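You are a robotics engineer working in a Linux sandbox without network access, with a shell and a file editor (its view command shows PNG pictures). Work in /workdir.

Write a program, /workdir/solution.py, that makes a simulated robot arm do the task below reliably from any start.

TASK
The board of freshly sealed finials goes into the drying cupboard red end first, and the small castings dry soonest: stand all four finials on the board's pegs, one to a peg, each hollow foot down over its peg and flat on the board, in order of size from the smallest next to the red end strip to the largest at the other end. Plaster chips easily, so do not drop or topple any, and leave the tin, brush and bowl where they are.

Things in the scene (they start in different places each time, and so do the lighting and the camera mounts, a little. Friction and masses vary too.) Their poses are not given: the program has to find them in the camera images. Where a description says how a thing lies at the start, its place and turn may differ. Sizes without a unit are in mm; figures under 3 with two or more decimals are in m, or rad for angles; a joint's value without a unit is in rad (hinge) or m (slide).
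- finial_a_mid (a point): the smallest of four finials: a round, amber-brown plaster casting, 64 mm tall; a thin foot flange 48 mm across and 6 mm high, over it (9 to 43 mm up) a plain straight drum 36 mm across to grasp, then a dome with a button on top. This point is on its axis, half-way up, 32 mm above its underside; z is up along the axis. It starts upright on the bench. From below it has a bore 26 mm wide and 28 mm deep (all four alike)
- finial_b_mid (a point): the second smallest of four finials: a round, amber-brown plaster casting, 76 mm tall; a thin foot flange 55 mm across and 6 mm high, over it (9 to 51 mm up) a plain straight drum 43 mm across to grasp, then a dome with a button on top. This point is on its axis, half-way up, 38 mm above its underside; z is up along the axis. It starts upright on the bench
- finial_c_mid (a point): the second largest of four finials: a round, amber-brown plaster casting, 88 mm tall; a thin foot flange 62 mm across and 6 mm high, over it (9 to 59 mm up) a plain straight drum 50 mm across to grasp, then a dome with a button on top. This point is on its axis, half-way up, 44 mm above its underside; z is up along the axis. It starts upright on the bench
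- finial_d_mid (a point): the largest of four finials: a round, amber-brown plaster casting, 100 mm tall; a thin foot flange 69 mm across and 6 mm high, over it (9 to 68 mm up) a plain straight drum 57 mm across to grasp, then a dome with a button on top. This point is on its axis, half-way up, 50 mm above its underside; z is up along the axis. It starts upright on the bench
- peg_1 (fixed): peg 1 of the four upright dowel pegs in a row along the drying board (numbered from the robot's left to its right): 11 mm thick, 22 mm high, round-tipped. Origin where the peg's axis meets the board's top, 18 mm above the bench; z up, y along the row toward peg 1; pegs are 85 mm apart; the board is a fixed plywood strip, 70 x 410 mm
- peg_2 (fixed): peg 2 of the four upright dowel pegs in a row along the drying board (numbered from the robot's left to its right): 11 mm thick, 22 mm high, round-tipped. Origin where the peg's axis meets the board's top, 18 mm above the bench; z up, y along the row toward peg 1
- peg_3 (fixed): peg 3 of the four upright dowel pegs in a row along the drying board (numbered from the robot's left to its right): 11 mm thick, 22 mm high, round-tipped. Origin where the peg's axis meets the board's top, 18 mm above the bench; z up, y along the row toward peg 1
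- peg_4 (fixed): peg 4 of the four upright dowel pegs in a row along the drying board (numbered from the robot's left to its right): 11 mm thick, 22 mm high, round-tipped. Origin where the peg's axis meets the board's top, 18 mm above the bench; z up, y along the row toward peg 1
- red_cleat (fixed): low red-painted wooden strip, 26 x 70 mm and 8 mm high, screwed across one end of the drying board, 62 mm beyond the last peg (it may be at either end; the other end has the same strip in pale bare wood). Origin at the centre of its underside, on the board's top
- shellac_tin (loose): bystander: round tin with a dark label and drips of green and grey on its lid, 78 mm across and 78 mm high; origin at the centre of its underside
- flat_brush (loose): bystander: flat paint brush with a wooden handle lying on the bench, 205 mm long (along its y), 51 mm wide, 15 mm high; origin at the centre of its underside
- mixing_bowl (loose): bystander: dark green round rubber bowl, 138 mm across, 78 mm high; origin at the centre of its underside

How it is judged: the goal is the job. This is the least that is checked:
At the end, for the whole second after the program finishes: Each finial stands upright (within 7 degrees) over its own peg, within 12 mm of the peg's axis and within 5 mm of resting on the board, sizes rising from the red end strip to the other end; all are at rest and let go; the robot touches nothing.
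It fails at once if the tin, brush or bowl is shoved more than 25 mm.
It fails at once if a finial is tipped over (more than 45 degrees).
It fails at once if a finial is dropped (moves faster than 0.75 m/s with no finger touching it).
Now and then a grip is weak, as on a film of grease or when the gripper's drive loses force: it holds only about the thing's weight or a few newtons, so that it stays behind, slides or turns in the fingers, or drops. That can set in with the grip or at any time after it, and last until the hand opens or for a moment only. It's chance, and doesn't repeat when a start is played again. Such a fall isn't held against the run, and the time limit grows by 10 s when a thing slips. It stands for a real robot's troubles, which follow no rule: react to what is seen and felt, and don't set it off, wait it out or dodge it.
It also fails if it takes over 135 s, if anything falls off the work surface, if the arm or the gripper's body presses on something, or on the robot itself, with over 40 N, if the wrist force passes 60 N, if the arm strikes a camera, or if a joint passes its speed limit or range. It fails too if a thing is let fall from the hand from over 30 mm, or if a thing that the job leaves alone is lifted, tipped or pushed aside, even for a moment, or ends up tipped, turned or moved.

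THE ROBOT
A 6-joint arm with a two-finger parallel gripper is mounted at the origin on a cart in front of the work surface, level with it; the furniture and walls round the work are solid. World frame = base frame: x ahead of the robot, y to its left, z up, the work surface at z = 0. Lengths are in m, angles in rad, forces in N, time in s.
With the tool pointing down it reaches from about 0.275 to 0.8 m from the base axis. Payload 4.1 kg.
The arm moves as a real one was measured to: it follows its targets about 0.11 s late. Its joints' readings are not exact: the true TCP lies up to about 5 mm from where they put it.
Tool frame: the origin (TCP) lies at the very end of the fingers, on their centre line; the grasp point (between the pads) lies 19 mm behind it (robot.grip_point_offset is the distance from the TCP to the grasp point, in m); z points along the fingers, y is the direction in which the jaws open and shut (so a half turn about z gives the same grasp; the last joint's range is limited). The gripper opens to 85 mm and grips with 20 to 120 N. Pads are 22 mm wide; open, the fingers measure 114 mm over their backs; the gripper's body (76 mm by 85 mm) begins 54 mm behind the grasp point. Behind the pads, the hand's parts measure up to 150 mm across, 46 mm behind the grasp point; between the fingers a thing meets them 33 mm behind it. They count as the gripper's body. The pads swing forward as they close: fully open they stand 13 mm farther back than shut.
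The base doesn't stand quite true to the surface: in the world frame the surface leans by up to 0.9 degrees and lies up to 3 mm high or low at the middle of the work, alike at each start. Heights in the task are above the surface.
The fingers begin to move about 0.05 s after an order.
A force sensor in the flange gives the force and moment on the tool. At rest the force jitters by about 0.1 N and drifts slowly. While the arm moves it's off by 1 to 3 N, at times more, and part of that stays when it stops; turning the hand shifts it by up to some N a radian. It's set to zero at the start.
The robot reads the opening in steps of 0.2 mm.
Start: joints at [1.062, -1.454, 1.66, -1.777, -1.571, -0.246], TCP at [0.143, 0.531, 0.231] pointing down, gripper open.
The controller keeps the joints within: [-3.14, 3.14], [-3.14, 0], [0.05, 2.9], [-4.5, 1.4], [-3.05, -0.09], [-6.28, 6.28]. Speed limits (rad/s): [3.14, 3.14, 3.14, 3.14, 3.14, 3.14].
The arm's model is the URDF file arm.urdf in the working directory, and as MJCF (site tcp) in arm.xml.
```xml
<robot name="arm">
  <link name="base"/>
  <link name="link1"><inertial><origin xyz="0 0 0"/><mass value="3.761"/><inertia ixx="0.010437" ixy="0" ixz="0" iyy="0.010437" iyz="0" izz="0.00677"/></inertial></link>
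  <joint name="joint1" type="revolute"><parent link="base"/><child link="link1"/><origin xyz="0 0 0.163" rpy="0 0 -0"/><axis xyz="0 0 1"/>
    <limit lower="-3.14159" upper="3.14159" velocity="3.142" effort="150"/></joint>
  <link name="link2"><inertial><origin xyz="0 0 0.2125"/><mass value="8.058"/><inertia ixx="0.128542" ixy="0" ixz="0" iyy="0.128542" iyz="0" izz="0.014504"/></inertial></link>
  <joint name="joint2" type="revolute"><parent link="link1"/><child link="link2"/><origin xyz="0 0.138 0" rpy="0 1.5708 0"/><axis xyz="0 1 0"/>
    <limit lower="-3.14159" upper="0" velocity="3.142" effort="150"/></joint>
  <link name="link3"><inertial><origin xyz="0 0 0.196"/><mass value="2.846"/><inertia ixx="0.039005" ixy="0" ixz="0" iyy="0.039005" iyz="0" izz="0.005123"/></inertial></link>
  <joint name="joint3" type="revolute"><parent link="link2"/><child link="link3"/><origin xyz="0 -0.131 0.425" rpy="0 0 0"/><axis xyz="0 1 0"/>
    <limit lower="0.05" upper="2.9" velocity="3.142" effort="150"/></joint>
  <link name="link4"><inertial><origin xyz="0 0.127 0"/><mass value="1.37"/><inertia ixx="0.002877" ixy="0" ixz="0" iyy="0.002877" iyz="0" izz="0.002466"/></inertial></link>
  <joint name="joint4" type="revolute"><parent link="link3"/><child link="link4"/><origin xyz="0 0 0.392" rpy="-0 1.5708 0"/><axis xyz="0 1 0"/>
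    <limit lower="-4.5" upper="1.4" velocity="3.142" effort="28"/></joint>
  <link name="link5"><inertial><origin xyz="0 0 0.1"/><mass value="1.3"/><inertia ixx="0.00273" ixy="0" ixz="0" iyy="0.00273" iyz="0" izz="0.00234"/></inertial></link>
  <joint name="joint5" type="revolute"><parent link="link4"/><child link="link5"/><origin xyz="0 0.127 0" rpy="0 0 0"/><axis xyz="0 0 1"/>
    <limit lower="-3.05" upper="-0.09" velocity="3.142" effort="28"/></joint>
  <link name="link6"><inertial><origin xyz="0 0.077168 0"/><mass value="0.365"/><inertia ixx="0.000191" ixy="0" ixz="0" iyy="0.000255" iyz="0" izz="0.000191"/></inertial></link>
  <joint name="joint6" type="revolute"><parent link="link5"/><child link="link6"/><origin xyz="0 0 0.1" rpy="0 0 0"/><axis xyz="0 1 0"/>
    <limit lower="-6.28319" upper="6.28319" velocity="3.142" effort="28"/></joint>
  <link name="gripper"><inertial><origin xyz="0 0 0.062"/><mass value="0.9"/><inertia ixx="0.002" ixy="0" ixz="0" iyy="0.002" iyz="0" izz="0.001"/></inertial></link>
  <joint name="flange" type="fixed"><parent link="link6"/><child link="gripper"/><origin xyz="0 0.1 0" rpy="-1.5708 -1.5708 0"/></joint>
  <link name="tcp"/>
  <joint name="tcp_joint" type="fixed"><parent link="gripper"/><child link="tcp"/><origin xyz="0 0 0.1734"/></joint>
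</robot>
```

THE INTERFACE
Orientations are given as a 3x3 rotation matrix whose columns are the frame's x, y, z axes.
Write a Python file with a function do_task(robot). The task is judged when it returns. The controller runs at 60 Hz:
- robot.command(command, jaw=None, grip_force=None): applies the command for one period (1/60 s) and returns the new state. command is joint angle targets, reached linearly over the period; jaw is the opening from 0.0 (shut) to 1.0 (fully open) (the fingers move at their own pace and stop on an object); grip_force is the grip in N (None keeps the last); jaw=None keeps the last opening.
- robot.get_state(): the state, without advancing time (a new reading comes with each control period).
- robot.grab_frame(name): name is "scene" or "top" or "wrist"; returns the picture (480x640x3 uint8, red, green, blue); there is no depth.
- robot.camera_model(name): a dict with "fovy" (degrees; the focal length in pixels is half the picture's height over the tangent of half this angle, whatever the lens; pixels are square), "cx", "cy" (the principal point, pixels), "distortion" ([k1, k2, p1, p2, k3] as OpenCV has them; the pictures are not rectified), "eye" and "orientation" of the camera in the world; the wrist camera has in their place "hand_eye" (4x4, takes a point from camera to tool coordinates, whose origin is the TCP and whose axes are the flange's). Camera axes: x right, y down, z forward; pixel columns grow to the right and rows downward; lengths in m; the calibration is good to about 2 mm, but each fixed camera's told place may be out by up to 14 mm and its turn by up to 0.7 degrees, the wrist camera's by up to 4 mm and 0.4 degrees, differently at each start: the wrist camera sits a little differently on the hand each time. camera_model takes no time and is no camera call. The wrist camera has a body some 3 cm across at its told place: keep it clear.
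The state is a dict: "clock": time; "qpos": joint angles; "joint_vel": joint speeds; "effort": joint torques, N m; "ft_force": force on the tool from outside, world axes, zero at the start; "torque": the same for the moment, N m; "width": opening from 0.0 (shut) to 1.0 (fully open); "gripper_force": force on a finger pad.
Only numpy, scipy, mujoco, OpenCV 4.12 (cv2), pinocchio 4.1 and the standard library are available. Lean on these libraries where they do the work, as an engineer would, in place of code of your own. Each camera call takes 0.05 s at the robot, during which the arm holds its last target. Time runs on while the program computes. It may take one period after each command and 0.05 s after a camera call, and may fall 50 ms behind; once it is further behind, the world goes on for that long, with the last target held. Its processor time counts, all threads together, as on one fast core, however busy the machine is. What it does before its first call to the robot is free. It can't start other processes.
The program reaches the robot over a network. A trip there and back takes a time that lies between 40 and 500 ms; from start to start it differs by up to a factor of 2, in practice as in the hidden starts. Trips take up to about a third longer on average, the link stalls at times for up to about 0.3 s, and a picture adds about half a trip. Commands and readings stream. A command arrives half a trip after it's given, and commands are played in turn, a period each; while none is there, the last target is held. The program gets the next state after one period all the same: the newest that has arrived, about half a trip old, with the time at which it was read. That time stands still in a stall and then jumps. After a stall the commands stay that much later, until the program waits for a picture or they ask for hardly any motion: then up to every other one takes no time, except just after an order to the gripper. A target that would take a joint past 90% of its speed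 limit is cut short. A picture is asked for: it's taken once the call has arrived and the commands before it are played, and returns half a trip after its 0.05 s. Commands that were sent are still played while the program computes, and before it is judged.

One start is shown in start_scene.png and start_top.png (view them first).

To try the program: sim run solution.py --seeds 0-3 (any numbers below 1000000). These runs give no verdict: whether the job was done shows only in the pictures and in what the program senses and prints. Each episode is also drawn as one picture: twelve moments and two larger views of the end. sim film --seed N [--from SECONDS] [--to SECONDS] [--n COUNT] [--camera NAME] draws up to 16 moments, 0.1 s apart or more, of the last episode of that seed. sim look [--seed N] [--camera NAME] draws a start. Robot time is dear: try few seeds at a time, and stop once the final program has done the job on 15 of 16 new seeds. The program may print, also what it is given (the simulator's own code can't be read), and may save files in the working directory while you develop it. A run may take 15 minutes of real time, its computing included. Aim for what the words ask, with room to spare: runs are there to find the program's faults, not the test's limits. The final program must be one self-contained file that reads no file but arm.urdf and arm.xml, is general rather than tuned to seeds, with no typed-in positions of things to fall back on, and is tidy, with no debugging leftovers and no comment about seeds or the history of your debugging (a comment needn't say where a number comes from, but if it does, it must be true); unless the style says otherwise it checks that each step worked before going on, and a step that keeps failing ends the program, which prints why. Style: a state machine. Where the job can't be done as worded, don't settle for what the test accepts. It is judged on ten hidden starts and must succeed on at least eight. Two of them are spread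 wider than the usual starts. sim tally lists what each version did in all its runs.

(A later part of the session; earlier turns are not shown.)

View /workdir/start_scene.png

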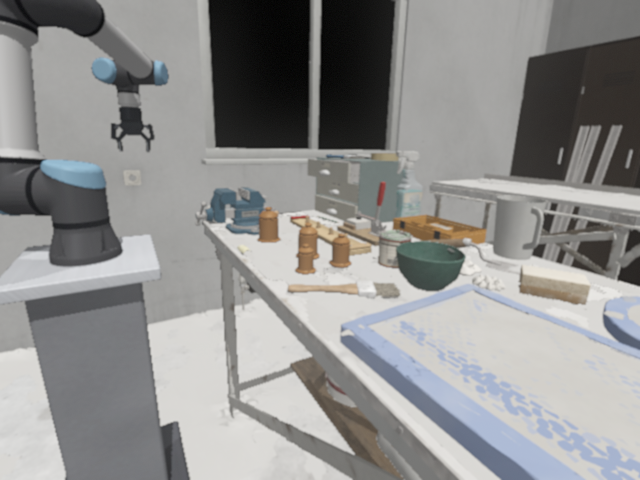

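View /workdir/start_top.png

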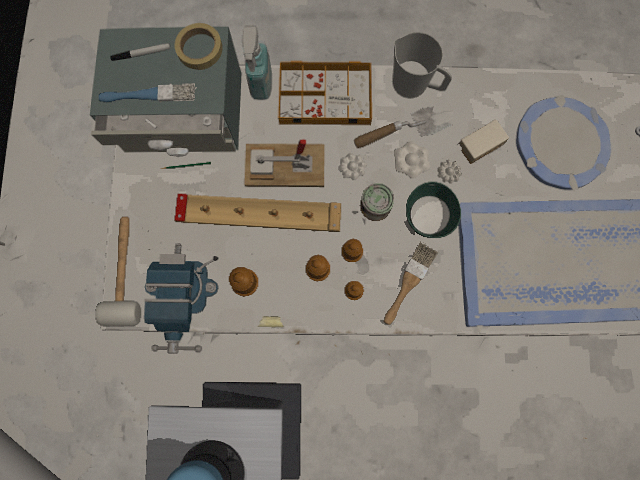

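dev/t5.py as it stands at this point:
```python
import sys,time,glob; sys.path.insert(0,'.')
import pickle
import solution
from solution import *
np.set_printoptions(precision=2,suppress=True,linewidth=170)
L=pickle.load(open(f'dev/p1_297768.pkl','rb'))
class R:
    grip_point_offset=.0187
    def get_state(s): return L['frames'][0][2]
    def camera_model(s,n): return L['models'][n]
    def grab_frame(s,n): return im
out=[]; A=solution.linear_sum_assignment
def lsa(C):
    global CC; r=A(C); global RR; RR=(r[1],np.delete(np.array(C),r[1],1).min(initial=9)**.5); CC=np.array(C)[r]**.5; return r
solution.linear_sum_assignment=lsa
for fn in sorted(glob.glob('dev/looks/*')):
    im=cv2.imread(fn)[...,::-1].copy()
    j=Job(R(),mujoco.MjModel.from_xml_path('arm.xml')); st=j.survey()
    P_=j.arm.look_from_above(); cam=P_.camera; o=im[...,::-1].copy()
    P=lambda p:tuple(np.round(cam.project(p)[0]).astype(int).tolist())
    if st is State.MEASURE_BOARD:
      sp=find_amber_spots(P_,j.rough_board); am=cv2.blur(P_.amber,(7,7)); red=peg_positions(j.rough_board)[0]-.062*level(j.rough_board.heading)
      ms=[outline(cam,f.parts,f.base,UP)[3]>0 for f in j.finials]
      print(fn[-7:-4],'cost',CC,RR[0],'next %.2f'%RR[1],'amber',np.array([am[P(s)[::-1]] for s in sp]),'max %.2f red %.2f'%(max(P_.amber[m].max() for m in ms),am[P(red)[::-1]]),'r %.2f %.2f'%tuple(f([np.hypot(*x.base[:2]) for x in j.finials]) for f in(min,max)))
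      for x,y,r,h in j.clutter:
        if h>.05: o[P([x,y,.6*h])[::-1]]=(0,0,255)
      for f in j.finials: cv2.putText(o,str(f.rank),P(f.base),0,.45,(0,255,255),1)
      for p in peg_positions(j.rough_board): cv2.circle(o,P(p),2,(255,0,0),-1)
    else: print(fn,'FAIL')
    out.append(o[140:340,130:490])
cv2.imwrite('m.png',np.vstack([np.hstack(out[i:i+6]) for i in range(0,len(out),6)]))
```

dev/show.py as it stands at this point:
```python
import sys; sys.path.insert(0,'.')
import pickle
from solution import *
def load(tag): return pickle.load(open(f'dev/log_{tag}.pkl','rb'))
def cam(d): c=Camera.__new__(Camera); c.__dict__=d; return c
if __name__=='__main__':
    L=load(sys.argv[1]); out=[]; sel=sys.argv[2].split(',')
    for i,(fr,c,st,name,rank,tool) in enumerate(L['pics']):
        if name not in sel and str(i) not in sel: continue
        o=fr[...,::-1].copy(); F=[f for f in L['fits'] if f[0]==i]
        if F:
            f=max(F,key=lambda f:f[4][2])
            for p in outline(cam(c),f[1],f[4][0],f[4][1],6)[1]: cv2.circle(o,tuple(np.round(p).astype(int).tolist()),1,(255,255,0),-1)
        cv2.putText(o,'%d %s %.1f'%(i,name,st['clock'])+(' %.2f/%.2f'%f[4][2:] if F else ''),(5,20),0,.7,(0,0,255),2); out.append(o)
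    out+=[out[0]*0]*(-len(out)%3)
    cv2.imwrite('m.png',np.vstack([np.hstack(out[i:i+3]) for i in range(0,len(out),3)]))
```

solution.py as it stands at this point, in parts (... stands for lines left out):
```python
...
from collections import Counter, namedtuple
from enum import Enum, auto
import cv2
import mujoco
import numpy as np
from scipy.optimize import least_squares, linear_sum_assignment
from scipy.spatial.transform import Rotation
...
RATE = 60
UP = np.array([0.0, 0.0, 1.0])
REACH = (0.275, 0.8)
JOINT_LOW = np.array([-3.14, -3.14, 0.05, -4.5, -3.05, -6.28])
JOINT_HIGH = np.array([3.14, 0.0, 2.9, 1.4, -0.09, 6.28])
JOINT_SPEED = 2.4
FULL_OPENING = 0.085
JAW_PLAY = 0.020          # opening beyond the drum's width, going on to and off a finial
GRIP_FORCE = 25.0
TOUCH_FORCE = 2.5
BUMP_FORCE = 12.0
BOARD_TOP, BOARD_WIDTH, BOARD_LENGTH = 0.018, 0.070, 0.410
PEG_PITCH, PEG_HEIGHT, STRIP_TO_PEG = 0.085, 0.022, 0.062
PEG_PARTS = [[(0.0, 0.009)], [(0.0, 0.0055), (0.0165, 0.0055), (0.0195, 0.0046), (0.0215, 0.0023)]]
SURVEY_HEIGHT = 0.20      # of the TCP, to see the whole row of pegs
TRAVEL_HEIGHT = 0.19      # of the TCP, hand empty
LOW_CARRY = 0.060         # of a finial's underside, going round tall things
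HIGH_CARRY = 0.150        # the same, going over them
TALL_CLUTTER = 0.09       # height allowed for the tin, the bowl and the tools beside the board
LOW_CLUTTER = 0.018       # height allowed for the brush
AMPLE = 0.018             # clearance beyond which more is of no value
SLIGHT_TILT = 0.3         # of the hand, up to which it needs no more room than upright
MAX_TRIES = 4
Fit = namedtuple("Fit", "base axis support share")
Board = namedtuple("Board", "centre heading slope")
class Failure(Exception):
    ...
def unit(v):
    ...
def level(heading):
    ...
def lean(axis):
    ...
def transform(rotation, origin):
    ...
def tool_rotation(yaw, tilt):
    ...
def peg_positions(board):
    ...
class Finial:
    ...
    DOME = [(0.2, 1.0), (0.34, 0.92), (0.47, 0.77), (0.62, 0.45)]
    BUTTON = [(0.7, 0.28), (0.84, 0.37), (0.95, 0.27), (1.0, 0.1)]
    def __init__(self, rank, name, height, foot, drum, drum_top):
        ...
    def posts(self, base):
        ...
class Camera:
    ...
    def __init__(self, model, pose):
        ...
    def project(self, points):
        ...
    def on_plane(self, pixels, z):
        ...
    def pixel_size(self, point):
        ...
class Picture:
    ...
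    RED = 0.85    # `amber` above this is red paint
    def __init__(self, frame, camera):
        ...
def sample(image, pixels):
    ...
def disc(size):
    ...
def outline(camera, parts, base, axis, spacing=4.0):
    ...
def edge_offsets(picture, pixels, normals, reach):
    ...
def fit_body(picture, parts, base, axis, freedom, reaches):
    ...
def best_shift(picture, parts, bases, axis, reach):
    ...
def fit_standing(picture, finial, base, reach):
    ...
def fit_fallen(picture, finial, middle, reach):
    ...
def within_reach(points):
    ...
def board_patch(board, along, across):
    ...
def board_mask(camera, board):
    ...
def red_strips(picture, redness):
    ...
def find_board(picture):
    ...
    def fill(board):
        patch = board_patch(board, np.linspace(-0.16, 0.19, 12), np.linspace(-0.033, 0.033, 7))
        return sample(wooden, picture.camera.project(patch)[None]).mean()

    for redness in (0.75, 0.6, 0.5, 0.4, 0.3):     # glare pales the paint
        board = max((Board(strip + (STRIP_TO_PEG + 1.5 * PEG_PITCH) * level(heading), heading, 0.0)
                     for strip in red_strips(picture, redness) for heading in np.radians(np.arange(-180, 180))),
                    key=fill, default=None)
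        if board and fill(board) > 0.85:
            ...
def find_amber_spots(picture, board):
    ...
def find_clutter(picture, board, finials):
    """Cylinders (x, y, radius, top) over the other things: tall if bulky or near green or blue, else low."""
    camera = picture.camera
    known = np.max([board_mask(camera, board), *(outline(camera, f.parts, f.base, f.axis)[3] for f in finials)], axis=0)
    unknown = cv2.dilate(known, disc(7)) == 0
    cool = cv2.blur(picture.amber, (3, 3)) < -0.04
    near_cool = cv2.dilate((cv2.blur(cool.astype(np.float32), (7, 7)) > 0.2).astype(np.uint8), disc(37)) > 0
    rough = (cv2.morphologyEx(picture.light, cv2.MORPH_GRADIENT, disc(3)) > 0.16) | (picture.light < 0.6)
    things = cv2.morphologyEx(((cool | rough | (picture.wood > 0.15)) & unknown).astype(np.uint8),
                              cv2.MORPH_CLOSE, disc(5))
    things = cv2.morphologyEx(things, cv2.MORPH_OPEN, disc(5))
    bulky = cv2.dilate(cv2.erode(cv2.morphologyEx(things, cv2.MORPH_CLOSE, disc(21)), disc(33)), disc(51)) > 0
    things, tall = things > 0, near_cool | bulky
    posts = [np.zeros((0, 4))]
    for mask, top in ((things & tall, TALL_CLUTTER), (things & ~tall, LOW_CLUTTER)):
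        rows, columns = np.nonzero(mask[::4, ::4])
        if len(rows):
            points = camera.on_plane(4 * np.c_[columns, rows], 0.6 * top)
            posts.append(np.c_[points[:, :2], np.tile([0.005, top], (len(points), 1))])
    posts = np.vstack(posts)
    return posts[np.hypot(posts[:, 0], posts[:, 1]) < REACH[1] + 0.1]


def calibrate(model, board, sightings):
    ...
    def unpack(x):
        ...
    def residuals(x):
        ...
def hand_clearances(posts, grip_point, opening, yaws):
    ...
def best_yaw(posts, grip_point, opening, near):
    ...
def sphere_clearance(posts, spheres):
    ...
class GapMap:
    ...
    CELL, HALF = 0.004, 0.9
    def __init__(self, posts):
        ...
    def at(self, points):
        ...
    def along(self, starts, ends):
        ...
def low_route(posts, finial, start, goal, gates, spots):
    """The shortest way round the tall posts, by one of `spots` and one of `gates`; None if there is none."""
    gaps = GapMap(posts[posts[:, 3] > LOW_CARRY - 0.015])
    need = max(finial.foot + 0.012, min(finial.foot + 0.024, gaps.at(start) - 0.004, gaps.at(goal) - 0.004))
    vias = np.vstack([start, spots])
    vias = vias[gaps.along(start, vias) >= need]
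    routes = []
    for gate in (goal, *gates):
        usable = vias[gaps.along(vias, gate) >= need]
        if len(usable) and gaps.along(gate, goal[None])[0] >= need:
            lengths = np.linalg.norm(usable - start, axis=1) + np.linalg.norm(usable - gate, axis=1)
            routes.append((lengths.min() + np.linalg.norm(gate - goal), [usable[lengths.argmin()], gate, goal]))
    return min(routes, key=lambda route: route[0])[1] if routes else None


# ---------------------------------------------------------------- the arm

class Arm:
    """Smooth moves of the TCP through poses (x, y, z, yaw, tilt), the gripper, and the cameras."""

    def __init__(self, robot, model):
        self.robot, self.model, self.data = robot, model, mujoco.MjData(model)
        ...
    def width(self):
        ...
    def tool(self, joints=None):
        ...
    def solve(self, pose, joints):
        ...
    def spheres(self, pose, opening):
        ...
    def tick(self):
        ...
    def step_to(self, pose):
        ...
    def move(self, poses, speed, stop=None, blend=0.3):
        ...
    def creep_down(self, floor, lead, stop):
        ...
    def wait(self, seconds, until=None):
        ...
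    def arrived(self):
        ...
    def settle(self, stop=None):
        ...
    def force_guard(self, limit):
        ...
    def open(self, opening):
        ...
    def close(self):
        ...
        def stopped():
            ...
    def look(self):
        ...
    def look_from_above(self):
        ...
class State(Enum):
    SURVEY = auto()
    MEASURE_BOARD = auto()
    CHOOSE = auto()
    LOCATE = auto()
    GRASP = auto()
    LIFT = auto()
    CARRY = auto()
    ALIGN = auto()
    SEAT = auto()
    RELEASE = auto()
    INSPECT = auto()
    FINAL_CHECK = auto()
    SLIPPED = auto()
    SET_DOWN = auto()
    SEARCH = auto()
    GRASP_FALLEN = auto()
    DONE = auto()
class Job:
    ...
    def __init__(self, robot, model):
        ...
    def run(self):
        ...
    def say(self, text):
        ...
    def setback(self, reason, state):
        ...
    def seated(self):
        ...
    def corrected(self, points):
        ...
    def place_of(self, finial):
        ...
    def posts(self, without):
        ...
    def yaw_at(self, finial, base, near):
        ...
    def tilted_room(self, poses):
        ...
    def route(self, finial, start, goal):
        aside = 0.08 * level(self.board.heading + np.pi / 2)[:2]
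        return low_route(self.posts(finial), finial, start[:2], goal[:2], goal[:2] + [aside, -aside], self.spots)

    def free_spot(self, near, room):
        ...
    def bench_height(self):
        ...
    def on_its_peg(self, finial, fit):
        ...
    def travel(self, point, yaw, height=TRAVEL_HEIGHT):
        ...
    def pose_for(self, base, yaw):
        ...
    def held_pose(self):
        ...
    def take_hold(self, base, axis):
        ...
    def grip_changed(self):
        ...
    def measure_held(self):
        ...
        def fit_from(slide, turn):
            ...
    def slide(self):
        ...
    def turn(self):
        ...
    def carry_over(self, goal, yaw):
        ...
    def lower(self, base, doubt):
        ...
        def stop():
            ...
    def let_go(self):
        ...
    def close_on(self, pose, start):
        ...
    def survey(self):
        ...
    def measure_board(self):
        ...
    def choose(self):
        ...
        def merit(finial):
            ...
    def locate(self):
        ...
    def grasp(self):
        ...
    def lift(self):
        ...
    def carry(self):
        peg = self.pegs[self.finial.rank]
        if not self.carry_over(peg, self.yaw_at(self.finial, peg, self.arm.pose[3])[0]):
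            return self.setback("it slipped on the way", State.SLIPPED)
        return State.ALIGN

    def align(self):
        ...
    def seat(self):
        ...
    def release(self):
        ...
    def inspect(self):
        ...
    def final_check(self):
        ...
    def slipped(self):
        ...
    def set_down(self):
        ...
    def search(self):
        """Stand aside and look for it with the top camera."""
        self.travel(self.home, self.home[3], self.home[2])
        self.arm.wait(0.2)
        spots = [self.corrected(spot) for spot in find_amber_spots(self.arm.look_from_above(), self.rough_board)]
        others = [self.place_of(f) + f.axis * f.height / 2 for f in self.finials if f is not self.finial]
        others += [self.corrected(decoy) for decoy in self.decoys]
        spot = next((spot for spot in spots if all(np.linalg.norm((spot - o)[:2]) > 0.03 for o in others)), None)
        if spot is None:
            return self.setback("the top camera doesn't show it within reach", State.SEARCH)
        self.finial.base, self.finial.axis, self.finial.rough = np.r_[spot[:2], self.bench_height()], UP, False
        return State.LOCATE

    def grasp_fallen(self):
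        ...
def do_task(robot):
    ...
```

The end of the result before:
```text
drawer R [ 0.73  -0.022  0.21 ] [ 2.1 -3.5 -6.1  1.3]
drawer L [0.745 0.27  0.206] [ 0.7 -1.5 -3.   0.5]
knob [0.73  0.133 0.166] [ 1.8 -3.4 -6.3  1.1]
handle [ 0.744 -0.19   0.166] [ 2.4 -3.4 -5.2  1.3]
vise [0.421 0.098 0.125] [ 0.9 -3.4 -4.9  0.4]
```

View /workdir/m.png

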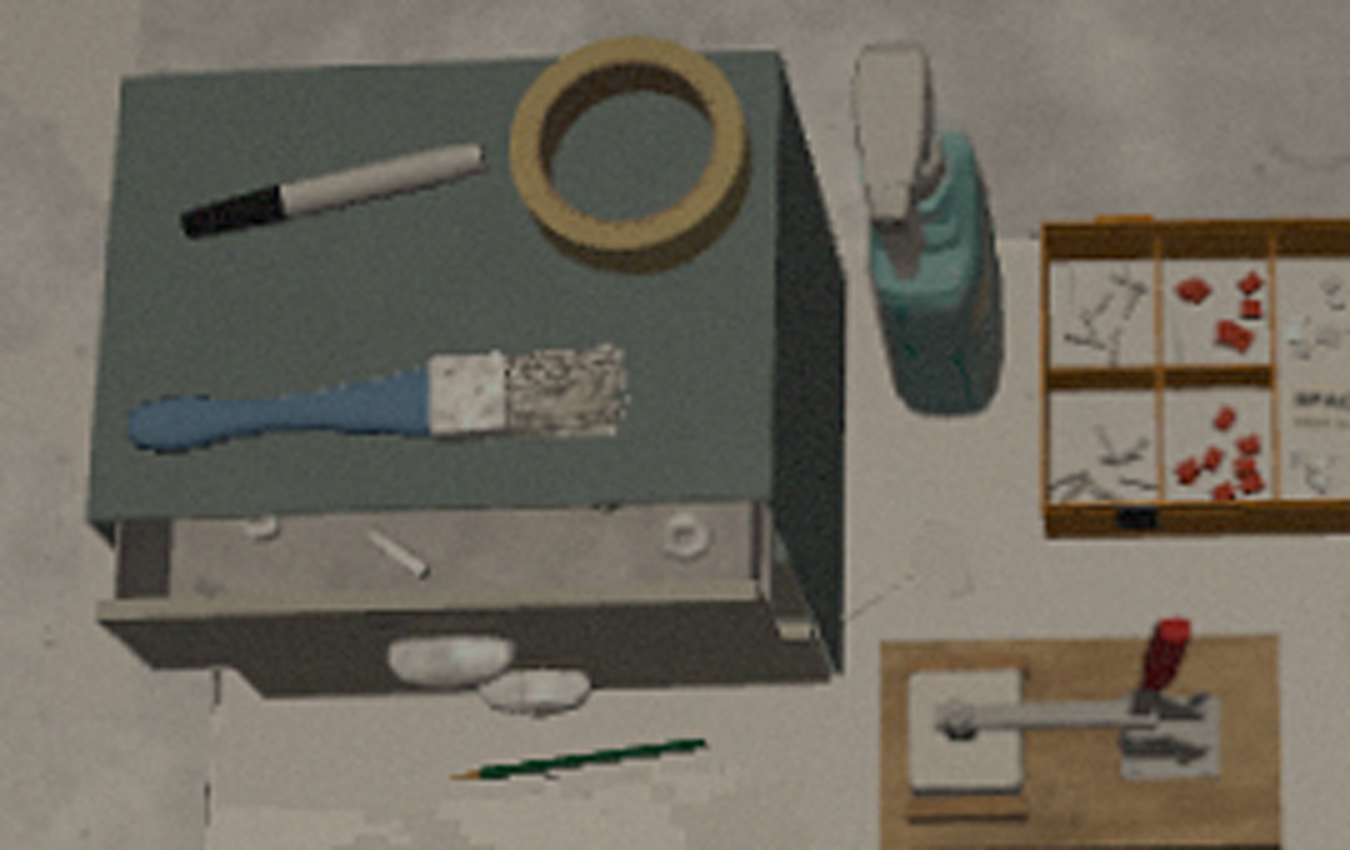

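```bash
cd /workdir; python3 - <<'E'
s=open('solution.py').read()
def rep(a,b):
    global s
    assert s.count(a)==1,a
    s=s.replace(a,b)
def between(a,b,new):
    global s
    i=s.index(a); j=s.index(b,i); s=s[:i]+new+s[j:]
rep("fill(board) > 0.85","fill(board) > 0.72")
rep('''    cool = cv2.blur(picture.amber, (3, 3)) < -0.04
''','''    tint = cv2.medianBlur(np.clip(128 + 500 * picture.amber, 0, 255).astype(np.uint8), 121) / 500 - 128 / 500
    cool = cv2.blur(picture.amber, (3, 3)) - np.clip(tint, -0.04, 0.04) < -0.04
''')
rep('''by one of `spots` and one of `gates`; None if there is none."""''','''by one of `spots` and if possible one of `gates`; None if none."""''')
rep('''    for gate in (goal, *gates):
''','''    for gate in (*gates, goal):
        if gate is goal and routes:
            break
''')
rep('''        aside = 0.08 * level(self.board.heading + np.pi / 2)[:2]
        return low_route(self.posts(finial), finial, start[:2], goal[:2], goal[:2] + [aside, -aside], self.spots)
''','''        """A low way to `goal` over the bare bench, which comes on to the board from its side."""
        aside = 0.08 * level(self.board.heading + np.pi / 2)[:2]
        gates = [goal[:2] + np.sign(aside @ (start - goal)[:2]) * aside] if goal[2] > self.bench_height() else []
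        return low_route(self.posts(finial), finial, start[:2], goal[:2], gates, self.spots)
''')
between("    routes = []\n","# ---------------------------------------------------------------- the arm",'''    for gate in (*gates, goal):
        usable = vias[gaps.along(vias, gate) >= need]
        if len(usable) and gaps.along(gate, goal[None])[0] >= need:
            lengths = np.linalg.norm(usable - start, axis=1) + np.linalg.norm(usable - gate, axis=1)
            return [usable[lengths.argmin()], gate, goal]
    return None


''')
rep("by one of `spots` and if possible one of `gates`; None if none.","by one of `spots` and the first of `gates` that serves, or None.")
rep('''        peg = self.pegs[self.finial.rank]
        if not self.carry_over(peg, self.yaw_at(self.finial, peg, self.arm.pose[3])[0]):
''','''        peg, row = self.pegs[self.finial.rank], self.board.heading % np.pi
        along_row = min(row, row - np.pi, key=lambda yaw: abs(yaw - self.arm.pose[3]))
        if not self.carry_over(peg, self.yaw_at(self.finial, peg, along_row)[0]):
''')
rep('''        self.finial.base, self.finial.axis, self.finial.rough = np.r_[spot''','''        tall = self.corrected(self.clutter[self.clutter[:, 3] > LOW_CLUTTER])
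        if spot[0] > self.spots[:, 0].max() + 0.04 and GapMap(tall).at(spot[:2]) < 0.1:
            raise Failure("it has rolled in among the tools behind the board")
        self.finial.base, self.finial.axis, self.finial.rough = np.r_[spot''')
open('solution.py','w').write(s)
t=open('dev/t5.py').read().replace("o[P([x,y,.6*h])[::-1]]=(0,0,255)","cv2.circle(o,P([x,y,.6*h]),1,(0,0,255),-1)")
open('dev/t5.py','w').write(t)
E
python3 dev/t5.py | grep -c FAIL; sed -n '/^def low_route/,/^# ---/p' solution.py
```

View /workdir/m.png

```text
0
def low_route(posts, finial, start, goal, gates, spots):
    """The shortest way round the tall posts, by one of `spots` and the first of `gates` that serves, or None."""
    gaps = GapMap(posts[posts[:, 3] > LOW_CARRY - 0.015])
    need = max(finial.foot + 0.012, min(finial.foot + 0.024, gaps.at(start) - 0.004, gaps.at(goal) - 0.004))
    vias = np.vstack([start, spots])
    vias = vias[gaps.along(start, vias) >= need]
    for gate in (*gates, goal):
        usable = vias[gaps.along(vias, gate) >= need]
        if len(usable) and gaps.along(gate, goal[None])[0] >= need:
            lengths = np.linalg.norm(usable - start, axis=1) + np.linalg.norm(usable - gate, axis=1)
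            return [usable[lengths.argmin()], gate, goal]
    return None


# ---------------------------------------------------------------- the arm
```

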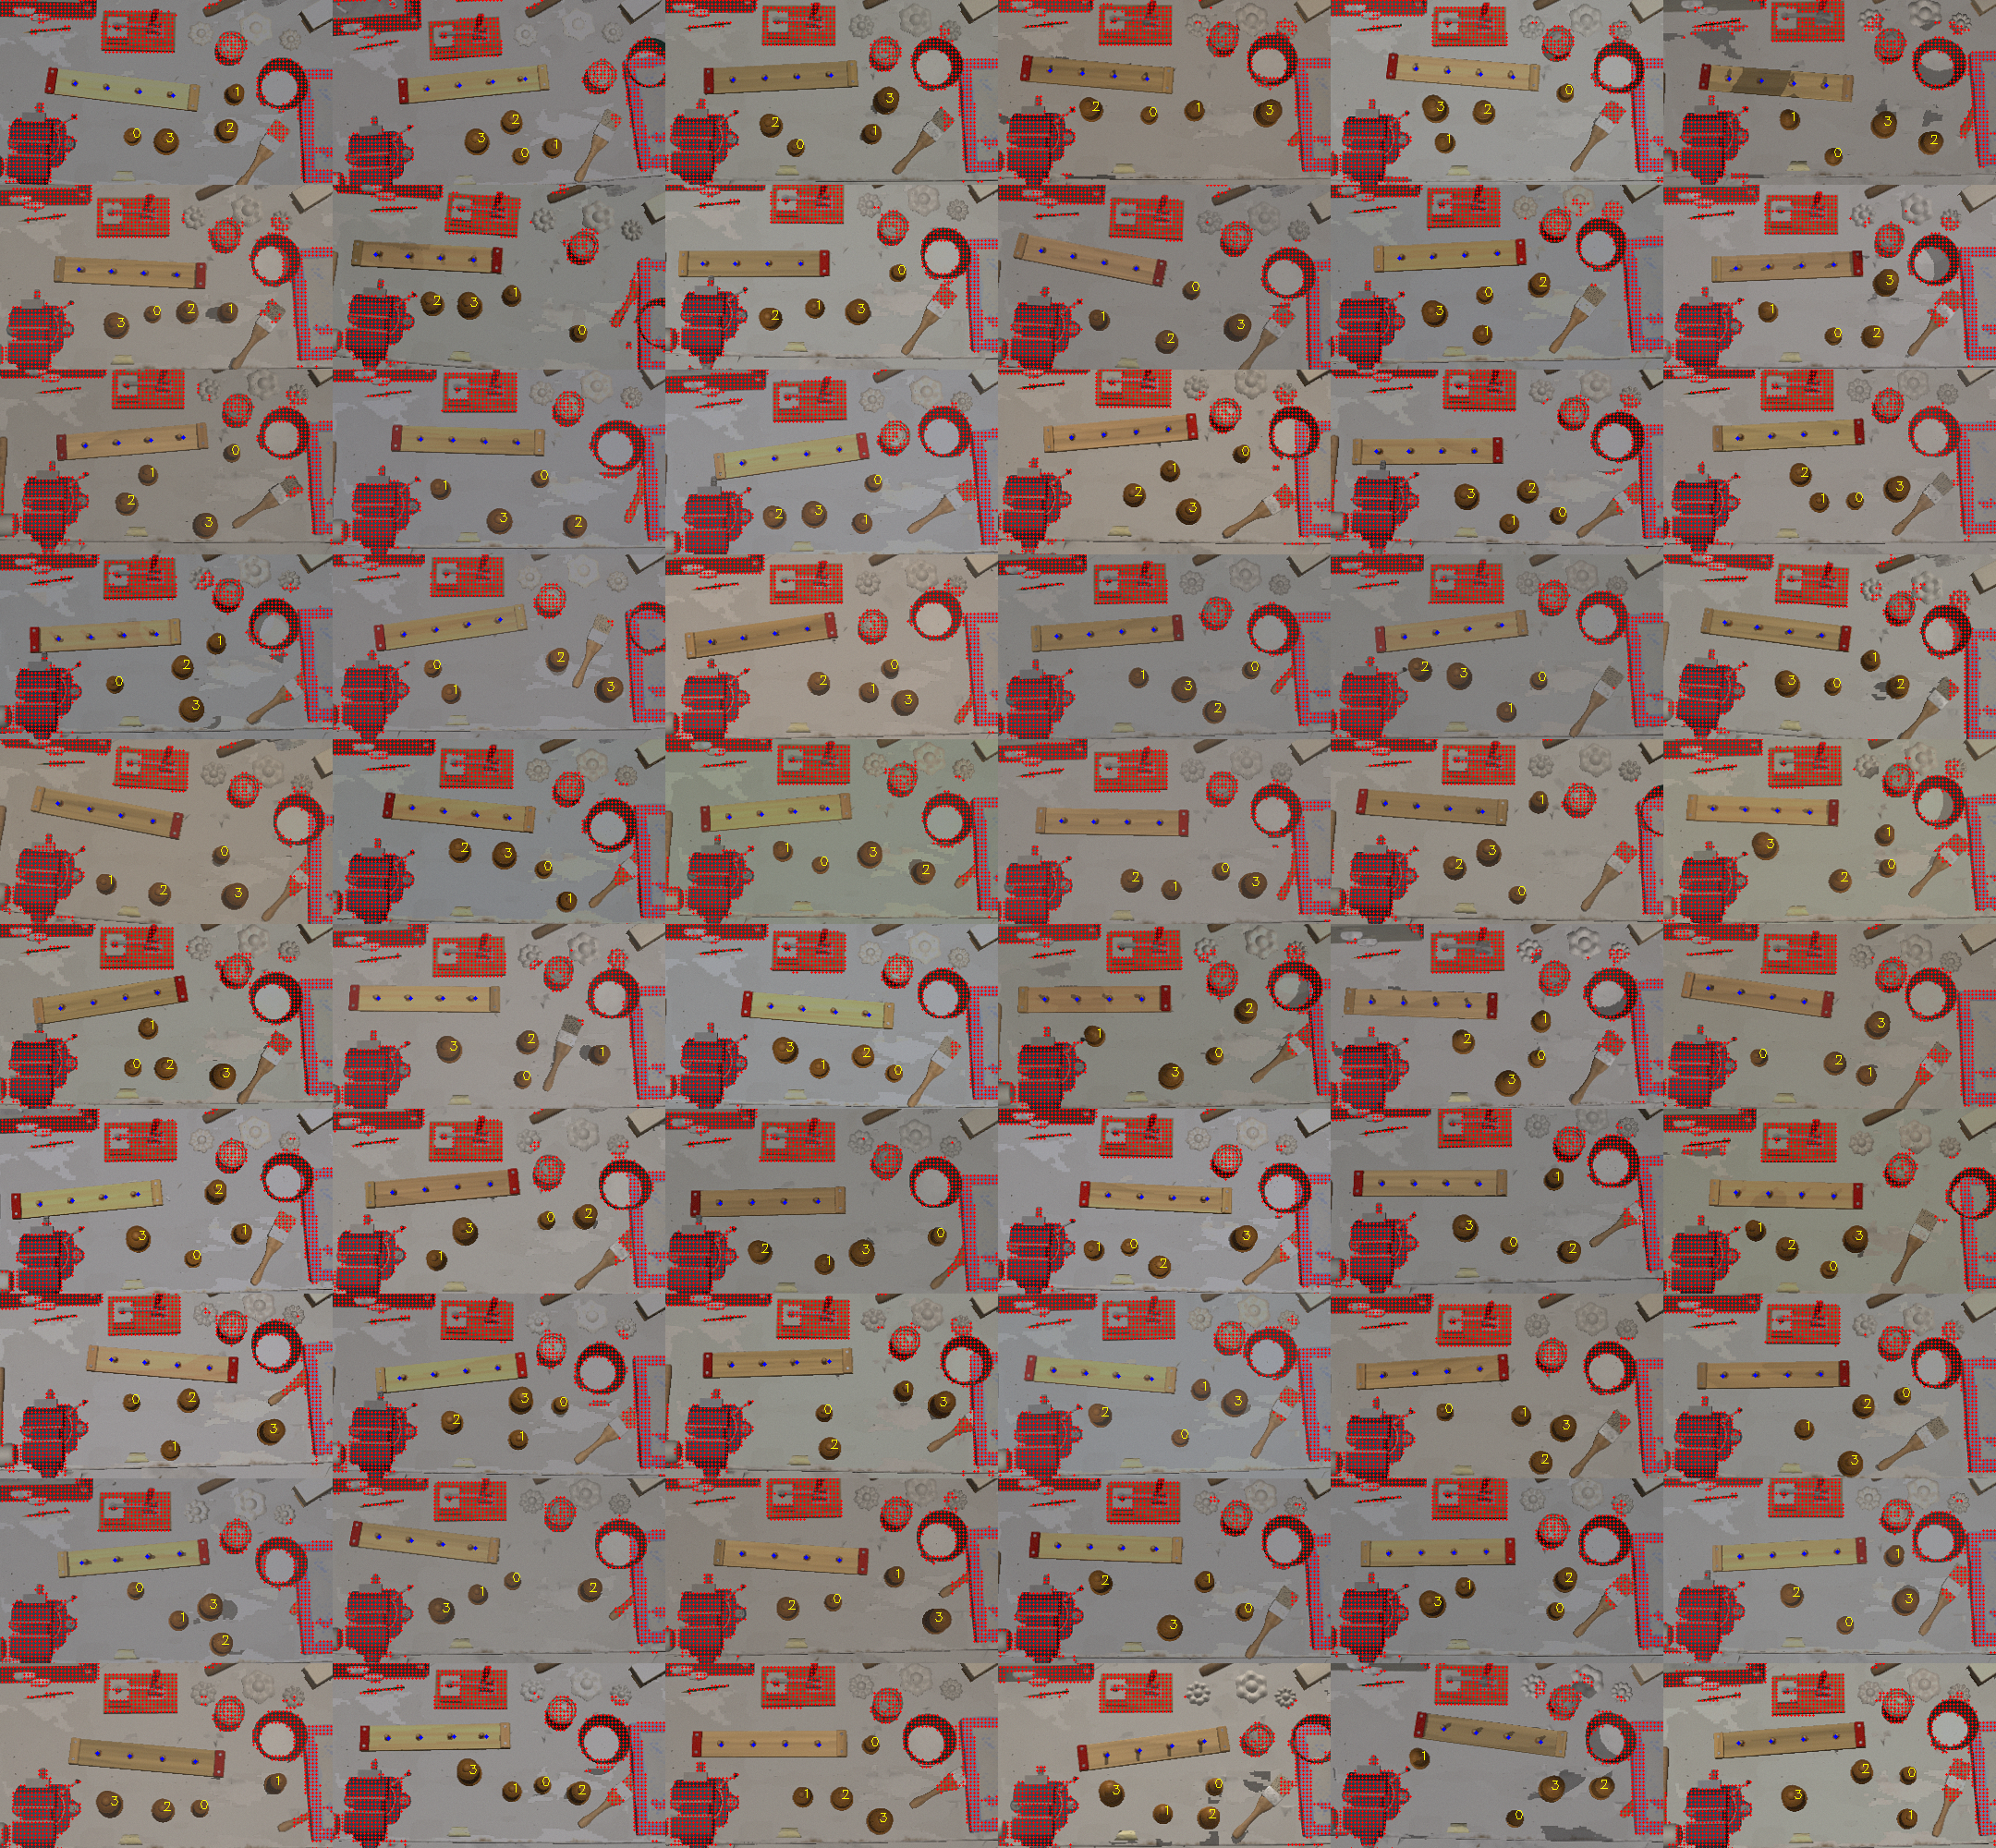

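```bash
cd /workdir; python3 - <<'E'
s=open('solution.py').read()
def between(a,b,new):
    global s
    i=s.index(a); j=s.index(b,i); s=s[:i]+new+s[j:]
between("    known = np.max([board_mask","    posts = [np.zeros",'''    known = np.max([board_mask(camera, board), *(outline(camera, f.parts, f.base, f.axis)[3] for f in finials)], axis=0)
    wood = cv2.blur(picture.wood, (3, 3)) > 0.15
    unknown = (cv2.dilate(known, disc(3)) == 0) & ~(wood & (cv2.dilate(known, disc(11)) > 0))
    tint = cv2.medianBlur(np.clip(128 + 500 * picture.amber, 0, 255).astype(np.uint8), 121) / 500 - 128 / 500
    cool = cv2.blur(picture.amber, (3, 3)) - np.clip(tint, -0.04, 0.04) < -0.04
    near_cool = cv2.dilate((cv2.blur(cool.astype(np.float32), (7, 7)) > 0.2).astype(np.uint8), disc(49)) > 0
    rough = (cv2.morphologyEx(picture.light, cv2.MORPH_GRADIENT, disc(3)) > 0.13) | (picture.light < 0.7)
    things = cv2.morphologyEx(((cool | rough | wood) & unknown).astype(np.uint8), cv2.MORPH_CLOSE, disc(5))
    things = cv2.morphologyEx(things, cv2.MORPH_OPEN, np.ones((4, 4), np.uint8))
    bulky = cv2.dilate(cv2.erode(cv2.morphologyEx(things, cv2.MORPH_CLOSE, disc(21)), disc(33)), disc(51)) > 0
    things, tall = things > 0, near_cool | bulky
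''')
s=s.replace("np.nonzero(mask[::4, ::4])","np.nonzero(mask[::3, ::3])").replace("4 * np.c_[columns, rows], 0.6","3 * np.c_[columns, rows], 0.6").replace("[0.005, top]","[0.004, top]")
open('solution.py','w').write(s)
t=open('dev/t5.py').read().replace("sorted(glob.glob('dev/looks/*'))","[f'dev/looks/{k}.png' for k in(208,214,216,218,230,236,238,243,205,233,258,231)]").replace("out.append(o[140:340,130:490])","out.append(cv2.resize(o[160:330,130:460],None,fx=2,fy=2,interpolation=0))").replace("cv2.circle(o,P([x,y,.6*h]),1,(0,0,255),-1)","o[P([x,y,.6*h])[::-1]]=(0,0,255)").replace("i+6","i+3").replace("len(out),6","len(out),3")
open('dev/t8.py','w').write(t)
E
python3 dev/t8.py | grep -c FAIL
```

View /workdir/m.png

```text
0
```

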